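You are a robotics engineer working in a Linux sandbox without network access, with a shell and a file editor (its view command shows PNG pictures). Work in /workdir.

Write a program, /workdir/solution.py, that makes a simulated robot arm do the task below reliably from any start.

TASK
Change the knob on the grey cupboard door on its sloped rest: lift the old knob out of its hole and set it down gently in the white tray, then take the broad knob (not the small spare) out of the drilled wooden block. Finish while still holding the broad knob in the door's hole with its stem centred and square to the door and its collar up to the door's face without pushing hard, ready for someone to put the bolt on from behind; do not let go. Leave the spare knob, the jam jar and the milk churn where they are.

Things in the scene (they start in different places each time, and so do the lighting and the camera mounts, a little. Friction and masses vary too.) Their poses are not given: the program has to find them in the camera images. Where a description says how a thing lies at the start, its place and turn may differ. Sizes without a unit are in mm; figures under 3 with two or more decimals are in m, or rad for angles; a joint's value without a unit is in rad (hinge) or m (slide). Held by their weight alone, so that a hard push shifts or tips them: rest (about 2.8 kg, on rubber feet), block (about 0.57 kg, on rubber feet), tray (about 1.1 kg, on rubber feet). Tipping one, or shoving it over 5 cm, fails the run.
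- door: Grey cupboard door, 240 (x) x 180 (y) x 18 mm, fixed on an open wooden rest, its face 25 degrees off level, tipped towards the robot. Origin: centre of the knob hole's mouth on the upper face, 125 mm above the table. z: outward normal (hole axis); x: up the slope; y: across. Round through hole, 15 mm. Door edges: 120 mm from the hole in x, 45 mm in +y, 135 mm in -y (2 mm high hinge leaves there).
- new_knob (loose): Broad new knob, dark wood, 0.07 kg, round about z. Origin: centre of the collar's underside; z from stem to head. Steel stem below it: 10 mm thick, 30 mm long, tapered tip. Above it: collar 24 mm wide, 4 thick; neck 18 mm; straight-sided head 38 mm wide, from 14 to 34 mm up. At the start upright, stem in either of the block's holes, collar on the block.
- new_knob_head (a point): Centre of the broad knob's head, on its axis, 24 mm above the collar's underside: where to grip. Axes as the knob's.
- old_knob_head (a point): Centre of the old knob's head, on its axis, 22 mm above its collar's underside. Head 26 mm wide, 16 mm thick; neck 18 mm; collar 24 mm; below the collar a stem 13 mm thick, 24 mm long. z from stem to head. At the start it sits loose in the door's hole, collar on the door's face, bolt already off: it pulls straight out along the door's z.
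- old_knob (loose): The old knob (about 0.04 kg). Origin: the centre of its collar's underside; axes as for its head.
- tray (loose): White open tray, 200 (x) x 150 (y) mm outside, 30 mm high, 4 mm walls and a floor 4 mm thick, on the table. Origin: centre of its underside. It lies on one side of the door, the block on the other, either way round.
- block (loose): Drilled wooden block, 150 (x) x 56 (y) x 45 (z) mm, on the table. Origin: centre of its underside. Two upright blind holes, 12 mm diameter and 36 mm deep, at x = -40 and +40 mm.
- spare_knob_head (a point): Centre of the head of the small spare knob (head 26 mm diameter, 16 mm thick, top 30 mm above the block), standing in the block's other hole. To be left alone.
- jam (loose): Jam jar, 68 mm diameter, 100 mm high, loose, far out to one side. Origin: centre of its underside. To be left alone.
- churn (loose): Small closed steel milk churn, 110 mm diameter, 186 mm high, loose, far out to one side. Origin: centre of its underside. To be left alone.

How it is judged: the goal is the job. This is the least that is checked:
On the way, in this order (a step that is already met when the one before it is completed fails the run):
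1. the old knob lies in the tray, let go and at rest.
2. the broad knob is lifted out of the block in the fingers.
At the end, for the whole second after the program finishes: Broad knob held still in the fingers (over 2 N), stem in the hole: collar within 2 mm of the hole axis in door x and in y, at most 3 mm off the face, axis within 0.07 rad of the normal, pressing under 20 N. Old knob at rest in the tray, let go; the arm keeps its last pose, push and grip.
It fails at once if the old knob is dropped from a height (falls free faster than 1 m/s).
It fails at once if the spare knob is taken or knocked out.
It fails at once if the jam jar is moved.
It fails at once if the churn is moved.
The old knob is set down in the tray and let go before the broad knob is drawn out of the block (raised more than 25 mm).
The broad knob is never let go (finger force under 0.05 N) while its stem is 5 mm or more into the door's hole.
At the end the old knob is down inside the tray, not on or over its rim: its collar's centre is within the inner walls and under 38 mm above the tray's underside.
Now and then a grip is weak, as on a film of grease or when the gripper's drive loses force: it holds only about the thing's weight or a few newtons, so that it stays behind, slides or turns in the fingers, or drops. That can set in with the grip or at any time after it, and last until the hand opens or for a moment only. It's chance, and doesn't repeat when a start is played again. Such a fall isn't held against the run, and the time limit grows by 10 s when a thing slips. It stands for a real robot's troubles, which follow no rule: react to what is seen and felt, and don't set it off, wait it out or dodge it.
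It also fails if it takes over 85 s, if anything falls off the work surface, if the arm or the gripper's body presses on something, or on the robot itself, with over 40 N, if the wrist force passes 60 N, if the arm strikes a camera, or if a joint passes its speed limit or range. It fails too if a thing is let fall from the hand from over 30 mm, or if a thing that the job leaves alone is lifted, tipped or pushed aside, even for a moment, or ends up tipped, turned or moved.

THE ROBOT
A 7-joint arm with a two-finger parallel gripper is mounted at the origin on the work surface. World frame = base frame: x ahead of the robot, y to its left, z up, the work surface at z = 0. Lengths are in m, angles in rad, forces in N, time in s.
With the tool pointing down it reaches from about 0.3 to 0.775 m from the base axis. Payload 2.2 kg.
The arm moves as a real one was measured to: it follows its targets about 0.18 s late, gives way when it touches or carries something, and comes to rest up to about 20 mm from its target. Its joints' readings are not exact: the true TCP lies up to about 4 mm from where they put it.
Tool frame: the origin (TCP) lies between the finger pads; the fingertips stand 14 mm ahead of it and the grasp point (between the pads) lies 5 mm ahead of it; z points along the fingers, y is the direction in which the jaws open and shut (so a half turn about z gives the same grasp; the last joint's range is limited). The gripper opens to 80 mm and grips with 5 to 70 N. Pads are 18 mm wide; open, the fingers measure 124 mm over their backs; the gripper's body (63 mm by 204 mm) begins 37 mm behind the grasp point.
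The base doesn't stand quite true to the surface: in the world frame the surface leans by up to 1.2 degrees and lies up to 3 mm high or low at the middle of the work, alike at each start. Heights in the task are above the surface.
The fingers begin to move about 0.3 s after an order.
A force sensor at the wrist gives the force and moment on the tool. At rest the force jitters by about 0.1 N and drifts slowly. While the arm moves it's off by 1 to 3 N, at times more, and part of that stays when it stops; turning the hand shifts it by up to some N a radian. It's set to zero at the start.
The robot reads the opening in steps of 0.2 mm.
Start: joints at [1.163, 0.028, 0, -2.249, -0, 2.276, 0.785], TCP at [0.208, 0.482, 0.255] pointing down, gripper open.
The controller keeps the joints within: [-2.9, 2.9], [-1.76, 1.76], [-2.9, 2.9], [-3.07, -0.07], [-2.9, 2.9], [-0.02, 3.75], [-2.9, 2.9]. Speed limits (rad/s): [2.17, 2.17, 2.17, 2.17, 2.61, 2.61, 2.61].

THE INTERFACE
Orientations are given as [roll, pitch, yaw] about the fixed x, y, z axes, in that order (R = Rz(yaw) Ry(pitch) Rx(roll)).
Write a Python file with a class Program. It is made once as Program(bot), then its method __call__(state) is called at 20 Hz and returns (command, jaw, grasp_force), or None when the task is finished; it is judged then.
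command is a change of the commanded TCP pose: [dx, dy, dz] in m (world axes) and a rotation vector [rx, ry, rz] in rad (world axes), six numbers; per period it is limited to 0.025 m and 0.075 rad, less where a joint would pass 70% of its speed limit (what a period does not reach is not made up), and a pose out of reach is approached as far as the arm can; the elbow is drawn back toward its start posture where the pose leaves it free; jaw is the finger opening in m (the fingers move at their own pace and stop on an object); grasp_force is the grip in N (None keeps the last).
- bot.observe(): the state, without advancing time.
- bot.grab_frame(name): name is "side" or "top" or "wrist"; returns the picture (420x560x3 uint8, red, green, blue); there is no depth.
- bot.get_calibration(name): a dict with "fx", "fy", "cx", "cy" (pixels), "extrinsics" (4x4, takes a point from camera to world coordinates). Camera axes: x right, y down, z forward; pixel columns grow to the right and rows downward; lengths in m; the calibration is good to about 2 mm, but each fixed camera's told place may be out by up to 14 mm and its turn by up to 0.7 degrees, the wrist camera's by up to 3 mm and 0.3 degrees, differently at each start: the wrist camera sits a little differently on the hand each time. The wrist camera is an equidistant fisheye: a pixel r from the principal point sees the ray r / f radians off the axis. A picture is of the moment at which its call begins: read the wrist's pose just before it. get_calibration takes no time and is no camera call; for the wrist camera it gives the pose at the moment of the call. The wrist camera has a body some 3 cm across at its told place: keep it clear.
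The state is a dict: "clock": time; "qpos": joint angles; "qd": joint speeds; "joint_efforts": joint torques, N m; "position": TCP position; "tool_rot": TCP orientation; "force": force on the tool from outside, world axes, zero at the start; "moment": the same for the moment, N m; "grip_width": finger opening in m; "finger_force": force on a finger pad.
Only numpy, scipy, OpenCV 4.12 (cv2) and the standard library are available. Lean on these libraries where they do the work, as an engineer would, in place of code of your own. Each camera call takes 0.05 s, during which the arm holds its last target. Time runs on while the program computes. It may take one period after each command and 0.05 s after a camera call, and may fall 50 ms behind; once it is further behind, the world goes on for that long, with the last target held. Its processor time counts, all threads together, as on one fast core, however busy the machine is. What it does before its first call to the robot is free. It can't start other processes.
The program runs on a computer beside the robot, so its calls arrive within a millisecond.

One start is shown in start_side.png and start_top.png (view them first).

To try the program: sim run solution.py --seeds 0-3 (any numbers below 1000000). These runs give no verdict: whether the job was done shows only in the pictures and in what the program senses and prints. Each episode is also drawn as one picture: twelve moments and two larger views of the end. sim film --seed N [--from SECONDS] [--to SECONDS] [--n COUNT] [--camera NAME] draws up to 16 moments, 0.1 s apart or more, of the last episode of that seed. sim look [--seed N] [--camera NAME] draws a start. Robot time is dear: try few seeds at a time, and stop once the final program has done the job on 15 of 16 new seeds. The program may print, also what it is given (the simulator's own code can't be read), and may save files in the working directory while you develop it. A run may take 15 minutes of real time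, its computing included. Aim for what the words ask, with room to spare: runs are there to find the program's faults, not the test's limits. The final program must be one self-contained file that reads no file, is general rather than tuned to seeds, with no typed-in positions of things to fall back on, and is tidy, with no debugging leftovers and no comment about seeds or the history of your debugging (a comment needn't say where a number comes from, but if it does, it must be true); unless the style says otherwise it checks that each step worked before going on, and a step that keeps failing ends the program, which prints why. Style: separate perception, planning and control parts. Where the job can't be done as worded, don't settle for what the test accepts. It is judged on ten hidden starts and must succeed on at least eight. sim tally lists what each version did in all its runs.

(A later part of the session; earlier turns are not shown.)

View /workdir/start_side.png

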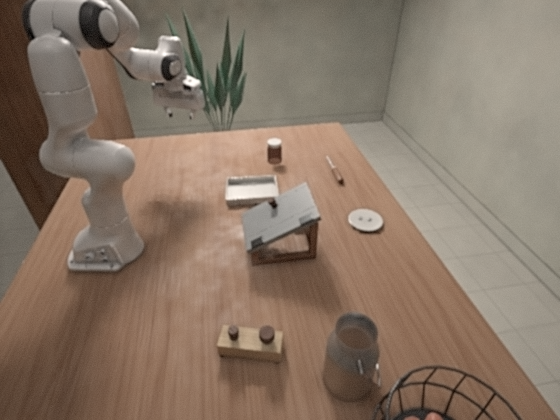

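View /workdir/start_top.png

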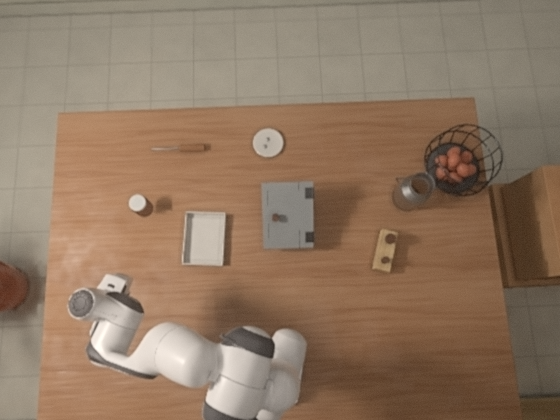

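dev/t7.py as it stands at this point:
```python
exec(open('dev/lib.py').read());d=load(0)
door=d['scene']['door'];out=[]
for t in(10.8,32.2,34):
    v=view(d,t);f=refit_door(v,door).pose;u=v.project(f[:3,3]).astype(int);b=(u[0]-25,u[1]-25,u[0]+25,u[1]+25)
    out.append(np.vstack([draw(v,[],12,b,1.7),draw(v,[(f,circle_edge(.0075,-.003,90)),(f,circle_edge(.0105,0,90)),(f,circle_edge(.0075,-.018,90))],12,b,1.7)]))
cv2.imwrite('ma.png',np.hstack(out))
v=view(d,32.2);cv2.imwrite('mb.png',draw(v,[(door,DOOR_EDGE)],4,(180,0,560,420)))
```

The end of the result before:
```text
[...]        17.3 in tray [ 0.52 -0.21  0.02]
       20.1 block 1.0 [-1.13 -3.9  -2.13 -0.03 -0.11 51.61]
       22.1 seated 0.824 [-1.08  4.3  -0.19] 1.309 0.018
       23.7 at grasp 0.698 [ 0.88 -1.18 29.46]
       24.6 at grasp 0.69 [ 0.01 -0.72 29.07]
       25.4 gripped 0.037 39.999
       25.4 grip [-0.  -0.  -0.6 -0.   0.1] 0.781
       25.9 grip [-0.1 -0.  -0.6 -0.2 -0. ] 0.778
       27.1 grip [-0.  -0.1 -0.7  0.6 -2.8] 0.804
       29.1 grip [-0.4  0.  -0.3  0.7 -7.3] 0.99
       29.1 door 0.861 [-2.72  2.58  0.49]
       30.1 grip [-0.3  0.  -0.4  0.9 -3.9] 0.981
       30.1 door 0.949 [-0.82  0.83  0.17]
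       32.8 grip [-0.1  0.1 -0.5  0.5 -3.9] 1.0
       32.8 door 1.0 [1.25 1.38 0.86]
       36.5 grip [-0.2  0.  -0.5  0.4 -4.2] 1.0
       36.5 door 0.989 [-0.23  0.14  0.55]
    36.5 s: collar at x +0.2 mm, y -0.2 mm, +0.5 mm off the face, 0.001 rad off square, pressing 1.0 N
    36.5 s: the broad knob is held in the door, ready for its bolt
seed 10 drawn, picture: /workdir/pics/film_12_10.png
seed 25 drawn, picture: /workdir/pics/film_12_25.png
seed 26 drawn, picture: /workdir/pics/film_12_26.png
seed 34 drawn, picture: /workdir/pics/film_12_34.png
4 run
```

```bash
cd /workdir; python3 -c "
exec(open('dev/lib.py').read());plot(load('data/run_081230_90199.pkl'),f='ma.png');plot(load('data/run_081146_63642.pkl'),0,36)
for f in ('data/run_081230_90199.pkl','data/run_081146_63642.pkl'):
  d=load(f)
  for l in d['log'][10:130:6]: print(round(l[0]['clock'],1),l[0]['qpos'],l[0]['qd'])
"
```

View /workdir/ma.png

View /workdir/mb.png

```text
0.9 [ 1.16  0.01 -0.01 -2.29 -0.02  2.3   0.77] [-0.07 -0.24 -0.08 -0.29 -0.14  0.07 -0.17]
1.2 [ 1.12 -0.11 -0.05 -2.43 -0.08  2.34  0.69] [-0.21 -0.5  -0.15 -0.58 -0.31  0.17 -0.34]
1.5 [ 1.03 -0.28 -0.1  -2.62 -0.2   2.4   0.56] [-0.39 -0.62 -0.23 -0.65 -0.47  0.22 -0.54]
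1.8 [ 0.88 -0.46 -0.19 -2.8  -0.36  2.47  0.36] [-0.58 -0.58 -0.38 -0.55 -0.59  0.27 -0.75]
2.1 [ 0.7  -0.6  -0.33 -2.93 -0.55  2.56  0.12] [-0.59 -0.3  -0.57 -0.28 -0.61  0.36 -0.86]
2.4 [ 0.56 -0.63 -0.51 -2.96 -0.7   2.68 -0.14] [-0.34 -0.   -0.61  0.   -0.36  0.34 -0.81]
2.7 [ 0.51 -0.61 -0.67 -2.95 -0.76  2.76 -0.34] [-0.03  0.17 -0.44  0.15 -0.07  0.22 -0.53]
3.0 [ 0.5  -0.58 -0.75 -2.92 -0.77  2.8  -0.44] [-0.02  0.05 -0.07  0.03 -0.    0.06 -0.11]
3.3 [ 0.5  -0.57 -0.76 -2.91 -0.77  2.81 -0.45] [-0.04  0.01  0.    0.   -0.    0.05 -0.06]
3.6 [ 0.49 -0.57 -0.75 -2.91 -0.77  2.82 -0.46] [-0.07  0.05  0.09 -0.    0.    0.04 -0.  ]
3.9 [ 0.48 -0.48 -0.7  -2.91 -0.75  2.88 -0.42] [0.   0.56 0.3  0.05 0.03 0.45 0.38]
4.2 [ 0.47 -0.27 -0.57 -2.87 -0.75  3.04 -0.25] [-0.29  0.71  0.67  0.18 -0.23  0.48  0.71]
4.5 [ 0.37 -0.15 -0.42 -2.84 -0.82  3.13 -0.11] [-0.13  0.13  0.19  0.03  0.    0.1   0.05]
4.8 [ 0.35 -0.14 -0.38 -2.84 -0.8   3.14 -0.11] [-0.09 -0.    0.13  0.    0.01  0.    0.  ]
5.2 [ 0.32 -0.14 -0.35 -2.84 -0.79  3.14 -0.11] [-0.17  0.05  0.17 -0.    0.    0.04 -0.  ]
5.5 [ 0.2  -0.08 -0.24 -2.81 -0.92  3.18  0.  ] [-0.45  0.34  0.28  0.24 -1.11  0.18  0.99]
5.8 [ 0.15  0.03 -0.23 -2.7  -1.31  3.22  0.37] [ 0.    0.32 -0.09  0.36 -1.22  0.11  1.19]
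6.1 [ 0.15  0.08 -0.25 -2.65 -1.48  3.23  0.53] [ 0.01  0.02 -0.    0.03 -0.06  0.    0.07]
6.4 [ 0.15  0.08 -0.24 -2.64 -1.5   3.23  0.56] [-0.    0.    0.04  0.   -0.02 -0.04  0.05]
6.7 [ 0.14  0.08 -0.23 -2.64 -1.51  3.23  0.58] [-0.07  0.    0.05  0.02 -0.08  0.    0.07]
0.9 [ 1.16  0.02 -0.01 -2.28 -0.01  2.3   0.77] [-0.06 -0.16 -0.07 -0.2  -0.09  0.04 -0.12]
1.2 [ 1.12 -0.07 -0.04 -2.38 -0.05  2.32  0.72] [-0.18 -0.36 -0.13 -0.42 -0.21  0.11 -0.25]
1.5 [ 1.05 -0.19 -0.09 -2.52 -0.14  2.36  0.62] [-0.32 -0.44 -0.2  -0.49 -0.34  0.15 -0.38]
1.8 [ 0.93 -0.32 -0.16 -2.66 -0.25  2.41  0.48] [-0.49 -0.41 -0.27 -0.43 -0.44  0.2  -0.55]
2.1 [ 0.76 -0.42 -0.26 -2.76 -0.39  2.49  0.29] [-0.59 -0.21 -0.35 -0.24 -0.44  0.32 -0.7 ]
2.4 [ 0.6  -0.44 -0.38 -2.8  -0.5   2.6   0.07] [-0.48  0.01 -0.44 -0.01 -0.27  0.38 -0.8 ]
2.7 [ 0.48 -0.38 -0.51 -2.77 -0.53  2.73 -0.18] [-0.26  0.38 -0.43  0.25  0.    0.44 -0.83]
3.0 [ 0.46 -0.26 -0.64 -2.69 -0.39  2.84 -0.48] [ 0.    0.38 -0.38  0.27  0.68  0.32 -1.06]
3.3 [ 0.47 -0.16 -0.73 -2.62 -0.16  2.91 -0.78] [ 0.08  0.25 -0.18  0.19  0.76  0.12 -0.86]
3.6 [ 0.48 -0.11 -0.74 -2.58 -0.02  2.92 -0.93] [-0.02  0.07  0.02  0.06  0.19  0.02 -0.19]
3.9 [ 0.44 -0.1  -0.7  -2.57  0.02  2.93 -0.98] [-0.2   0.02  0.19  0.01  0.12 -0.   -0.11]
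4.2 [ 0.38 -0.09 -0.64 -2.57  0.06  2.93 -1.  ] [-0.13  0.07  0.19  0.02  0.11  0.01 -0.03]
4.5 [ 0.36 -0.02 -0.55 -2.55  0.13  2.96 -1.  ] [-0.04  0.41  0.38  0.11  0.37  0.22  0.  ]
4.8 [ 0.34  0.11 -0.44 -2.51  0.23  3.03 -1.  ] [-0.08  0.36  0.3   0.13  0.22  0.19  0.12]
5.1 [ 0.31  0.16 -0.38 -2.49  0.24  3.06 -0.97] [-0.05  0.02  0.09  0.02  0.   -0.    0.03]
5.5 [ 0.28  0.16 -0.34 -2.49  0.23  3.06 -0.95] [-0.09  0.    0.07  0.   -0.08  0.    0.07]
5.8 [ 0.23  0.17 -0.3  -2.48  0.22  3.07 -0.94] [-0.31  0.12  0.3   0.05  0.    0.08 -0.  ]
6.1 [ 0.14  0.23 -0.21 -2.46  0.22  3.11 -0.94] [-0.3   0.23  0.31  0.1  -0.    0.14 -0.  ]
6.4 [ 0.08  0.28 -0.15 -2.44  0.22  3.14 -0.94] [-0.08  0.06  0.09  0.03  0.    0.04  0.  ]
6.7 [ 0.06  0.28 -0.12 -2.44  0.22  3.14 -0.94] [-0.05  0.    0.04  0.   -0.    0.    0.  ]
```

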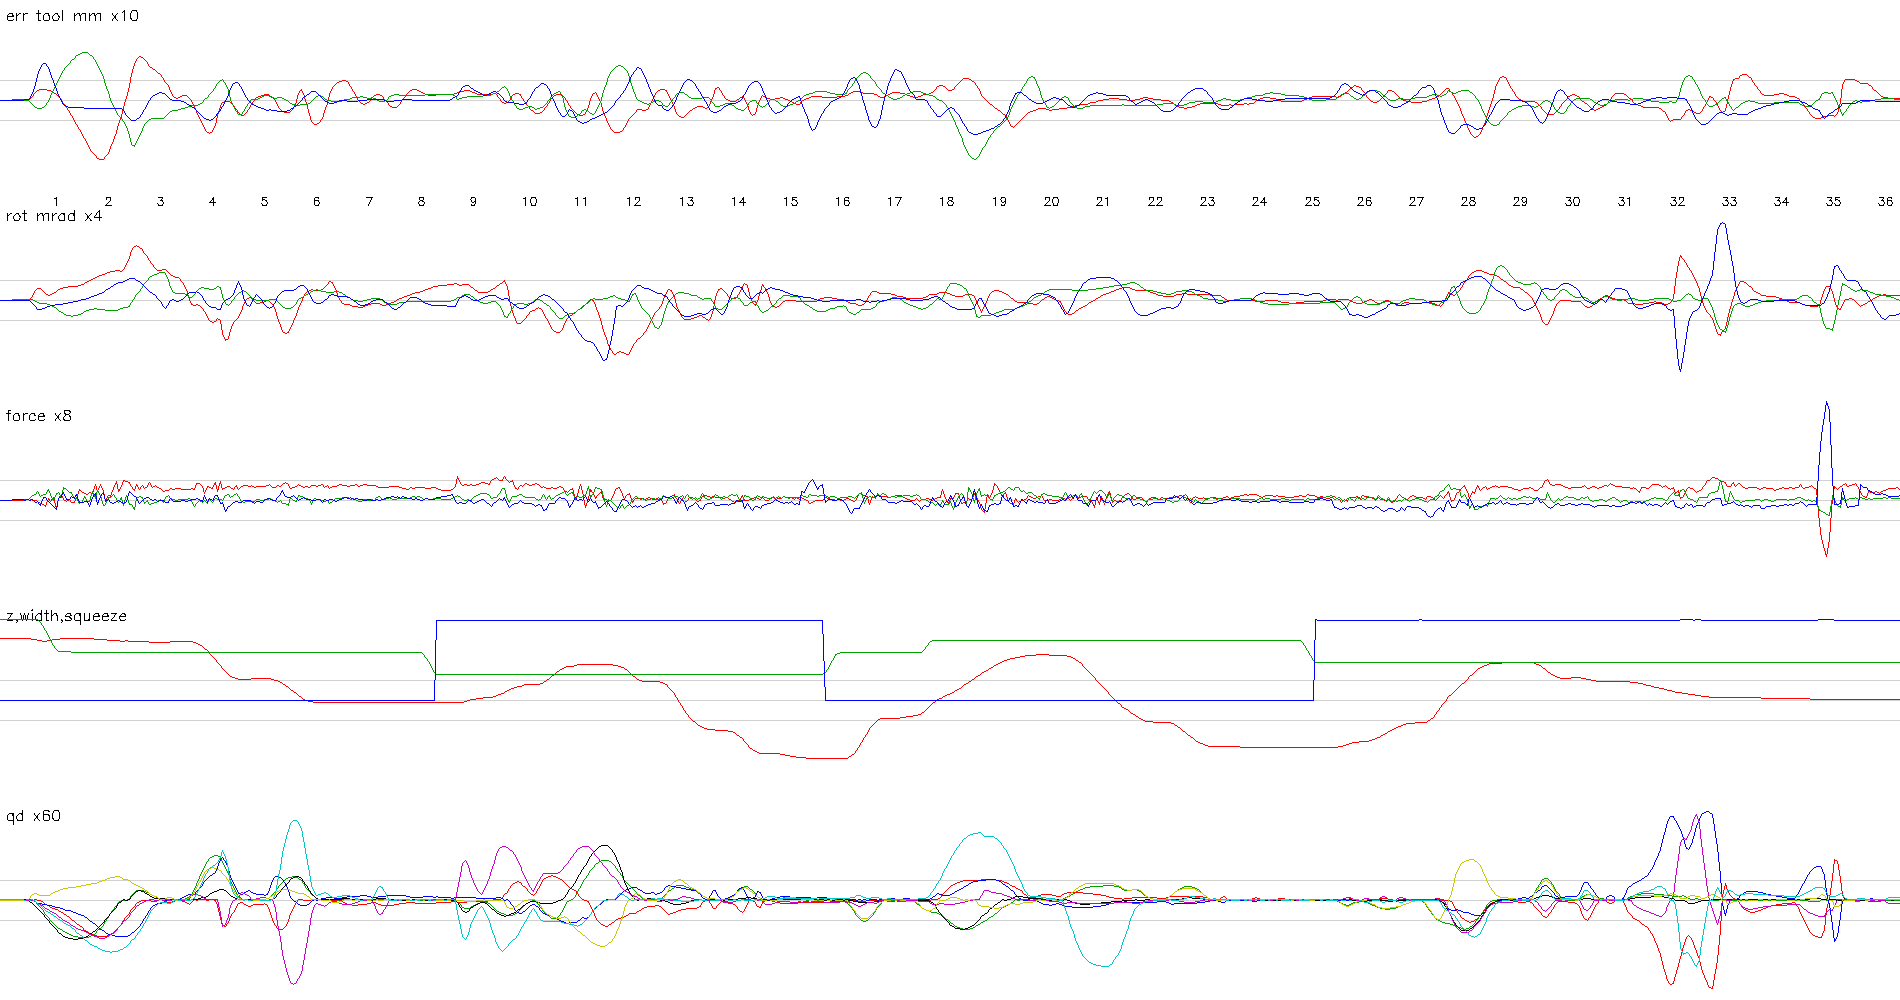

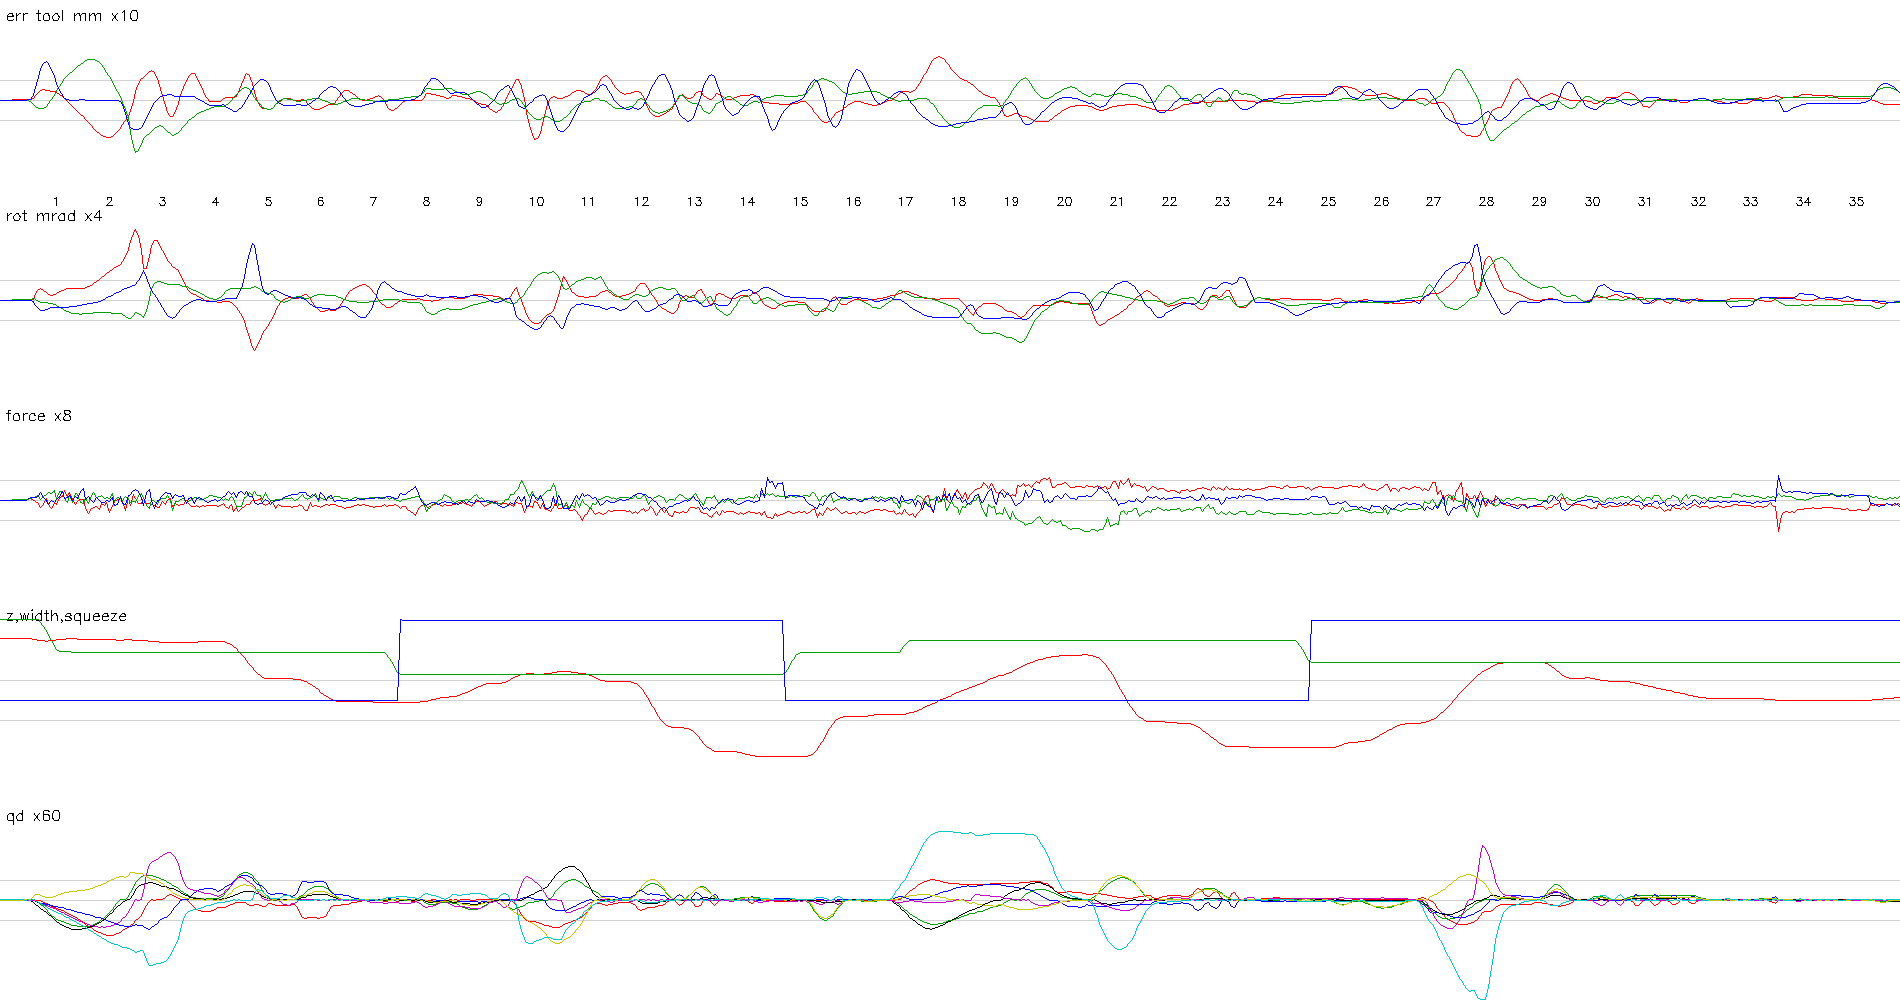

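```bash
cd /workdir; cat > dev/sing.py <<'E'
exec(open('dev/lib.py').read())
q0=np.array([1.163,0.028,0,-2.249,0,2.276,0.785]);W=np.array([0,1,1,1,1,1,0])
def go(q,goal,n,rec=None):
    s=kinematics(q)[1];d=difference(goal,s)
    for i in range(1,n+1):
        p=displaced(s,d*i/n);qq=q
        for k in range(2):
            _,T,J=kinematics(q);Jp=np.linalg.pinv(J);pull=(q0-q)*W*.032*(k==0);q=q+np.clip(Jp@difference(p,T)+pull-Jp@J@pull,-.08,.08)
        if rec is not None: rec.append((abs(q-qq).max()/.05,np.linalg.svd(J)[1][-1],*q))
    return q
for beta in(0,.15,.25,-.25,.35):
  print('beta',beta)
  for x in(.40,.44,.48,.52,.56,.62):
    o=[]
    for y,yaw in((.1,-.35),(.1,0),(.1,.35),(0,-.35),(0,-.15),(0,0),(0,.15),(0,.35),(-.12,-.35),(-.12,0),(-.12,.35)):
        D=frame((x,y,.125),(0,0,yaw))@about_y(-DOOR_SLOPE);h=along_z(.005)@about_y(beta)@FLIP@along_z(-.024);w=[0,9]
        for side in(.3,-.3):
            q=go(q0,hand_at((.45,side,.2),.5),40);q=go(q,D@along_z(.07)@DOOR_TURN@inv(h),50);q=go(q,kinematics(q)[1],10);q=go(q,D@along_z(.035)@DOOR_TURN@inv(h),35);r=[];go(q,D@DOOR_TURN@inv(h),35,r);r=np.array(r);w=[max(w[0],r[:,0].max()),min(w[1],r[:,1].min())]
        o.append('%.2f/%.3f'%tuple(w))
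    print(x,*o)
E
OPENBLAS_NUM_THREADS=1 python3 dev/sing.py
```

```text
beta 0
0.4 0.32/0.044 0.56/0.025 0.45/0.022 0.70/0.019 0.50/0.024 0.17/0.047 0.45/0.026 0.43/0.032 0.58/0.021 0.52/0.027 0.37/0.040
0.44 0.19/0.068 0.92/0.015 1.14/0.012 0.45/0.029 1.17/0.009 0.34/0.022 1.01/0.014 0.54/0.026 1.57/0.009 0.71/0.020 0.44/0.031
0.48 0.13/0.087 0.31/0.038 0.76/0.019 0.21/0.055 0.44/0.027 1.10/0.006 2.90/0.004 0.87/0.017 0.32/0.031 0.87/0.017 0.36/0.045
0.52 0.08/0.099 0.14/0.054 0.18/0.049 0.12/0.069 0.17/0.046 0.17/0.036 0.27/0.040 0.17/0.063 0.09/0.054 0.21/0.055 0.17/0.100
0.56 0.06/0.114 0.07/0.081 0.10/0.078 0.08/0.086 0.07/0.074 0.08/0.069 0.13/0.068 0.11/0.086 0.07/0.084 0.13/0.081 0.12/0.121
0.62 0.06/0.145 0.06/0.129 0.06/0.128 0.06/0.129 0.06/0.123 0.06/0.122 0.06/0.120 0.06/0.127 0.06/0.132 0.06/0.128 0.08/0.150
beta 0.15
0.4 0.14/0.095 0.36/0.038 0.59/0.024 0.25/0.055 0.43/0.033 0.59/0.024 0.53/0.024 0.15/0.055 0.65/0.020 0.45/0.030 0.48/0.029
0.44 0.10/0.117 0.21/0.062 0.66/0.021 0.15/0.080 0.26/0.049 0.67/0.018 0.75/0.015 0.16/0.032 0.22/0.054 2.48/0.006 0.52/0.026
0.48 0.08/0.136 0.14/0.082 0.39/0.032 0.11/0.101 0.16/0.072 0.24/0.050 0.46/0.027 3.20/0.002 0.14/0.073 0.48/0.024 0.64/0.021
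0.52 0.06/0.152 0.09/0.094 0.17/0.045 0.07/0.117 0.10/0.086 0.14/0.064 0.20/0.043 0.30/0.024 0.09/0.085 0.13/0.044 0.24/0.056
0.56 0.06/0.164 0.07/0.106 0.09/0.070 0.06/0.131 0.07/0.098 0.08/0.077 0.10/0.065 0.10/0.058 0.07/0.102 0.07/0.073 0.14/0.074
0.62 0.06/0.171 0.06/0.135 0.06/0.118 0.06/0.152 0.06/0.130 0.07/0.117 0.06/0.112 0.06/0.114 0.06/0.138 0.06/0.122 0.06/0.121
beta 0.25
0.4 0.10/0.126 0.19/0.071 0.36/0.040 0.15/0.086 0.24/0.055 0.42/0.033 0.38/0.030 0.56/0.020 0.20/0.059 0.53/0.023 0.28/0.035
0.44 0.08/0.149 0.14/0.092 0.39/0.033 0.11/0.110 0.15/0.079 0.22/0.057 0.44/0.027 0.71/0.017 0.13/0.083 0.39/0.031 3.20/0.001
0.48 0.06/0.170 0.10/0.112 0.18/0.060 0.08/0.131 0.11/0.101 0.14/0.078 0.19/0.057 0.44/0.027 0.09/0.101 0.20/0.050 1.46/0.009
0.52 0.06/0.186 0.07/0.125 0.13/0.069 0.07/0.149 0.08/0.115 0.10/0.092 0.13/0.069 0.23/0.039 0.07/0.114 0.14/0.058 0.33/0.024
0.56 0.06/0.189 0.06/0.134 0.08/0.073 0.06/0.162 0.07/0.126 0.07/0.100 0.09/0.074 0.17/0.051 0.07/0.127 0.09/0.069 0.09/0.057
0.62 0.06/0.182 0.06/0.148 0.07/0.106 0.06/0.170 0.06/0.144 0.07/0.122 0.07/0.105 0.07/0.097 0.06/0.148 0.07/0.110 0.06/0.111
beta -0.25
0.4 0.35/0.035 0.51/0.028 0.36/0.038 0.54/0.022 0.38/0.037 0.31/0.045 0.34/0.041 0.26/0.044 0.32/0.044 0.27/0.051 0.25/0.076
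0.44 0.73/0.017 0.43/0.033 0.35/0.040 0.90/0.016 0.38/0.038 0.40/0.035 0.28/0.049 0.32/0.054 0.41/0.035 0.29/0.047 0.22/0.080
0.48 3.20/0.004 0.45/0.032 0.15/0.085 0.69/0.020 0.37/0.037 0.33/0.042 0.40/0.041 0.16/0.094 0.34/0.041 0.59/0.025 0.20/0.132
0.52 0.18/0.025 0.15/0.065 0.08/0.118 0.31/0.041 0.20/0.063 0.15/0.084 0.13/0.106 0.11/0.139 0.24/0.072 0.17/0.120 0.14/0.183
0.56 0.07/0.060 0.09/0.075 0.07/0.135 0.17/0.048 0.10/0.078 0.09/0.102 0.09/0.128 0.09/0.164 0.12/0.082 0.11/0.143 0.11/0.197
0.62 0.06/0.108 0.07/0.108 0.06/0.155 0.08/0.093 0.08/0.104 0.07/0.123 0.07/0.146 0.07/0.174 0.09/0.110 0.08/0.156 0.09/0.186
beta 0.35
0.4 0.08/0.155 0.13/0.098 0.35/0.036 0.11/0.113 0.15/0.083 0.21/0.060 0.42/0.028 0.36/0.039 0.13/0.087 0.24/0.046 0.49/0.034
0.44 0.07/0.179 0.10/0.120 0.17/0.070 0.08/0.138 0.11/0.107 0.14/0.085 0.17/0.066 0.23/0.043 0.09/0.110 0.17/0.063 0.56/0.020
0.48 0.06/0.203 0.07/0.140 0.12/0.086 0.07/0.162 0.08/0.128 0.10/0.105 0.12/0.083 0.17/0.058 0.07/0.129 0.13/0.076 0.34/0.027
0.52 0.06/0.209 0.07/0.155 0.09/0.097 0.06/0.181 0.07/0.145 0.07/0.120 0.10/0.096 0.14/0.065 0.07/0.144 0.10/0.086 0.33/0.027
0.56 0.06/0.201 0.06/0.162 0.08/0.099 0.06/0.188 0.06/0.156 0.07/0.128 0.08/0.101 0.12/0.067 0.06/0.155 0.08/0.091 0.22/0.047
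0.62 0.05/0.186 0.06/0.165 0.07/0.108 0.06/0.182 0.06/0.163 0.06/0.139 0.07/0.111 0.12/0.083 0.06/0.164 0.07/0.110 0.08/0.095
```

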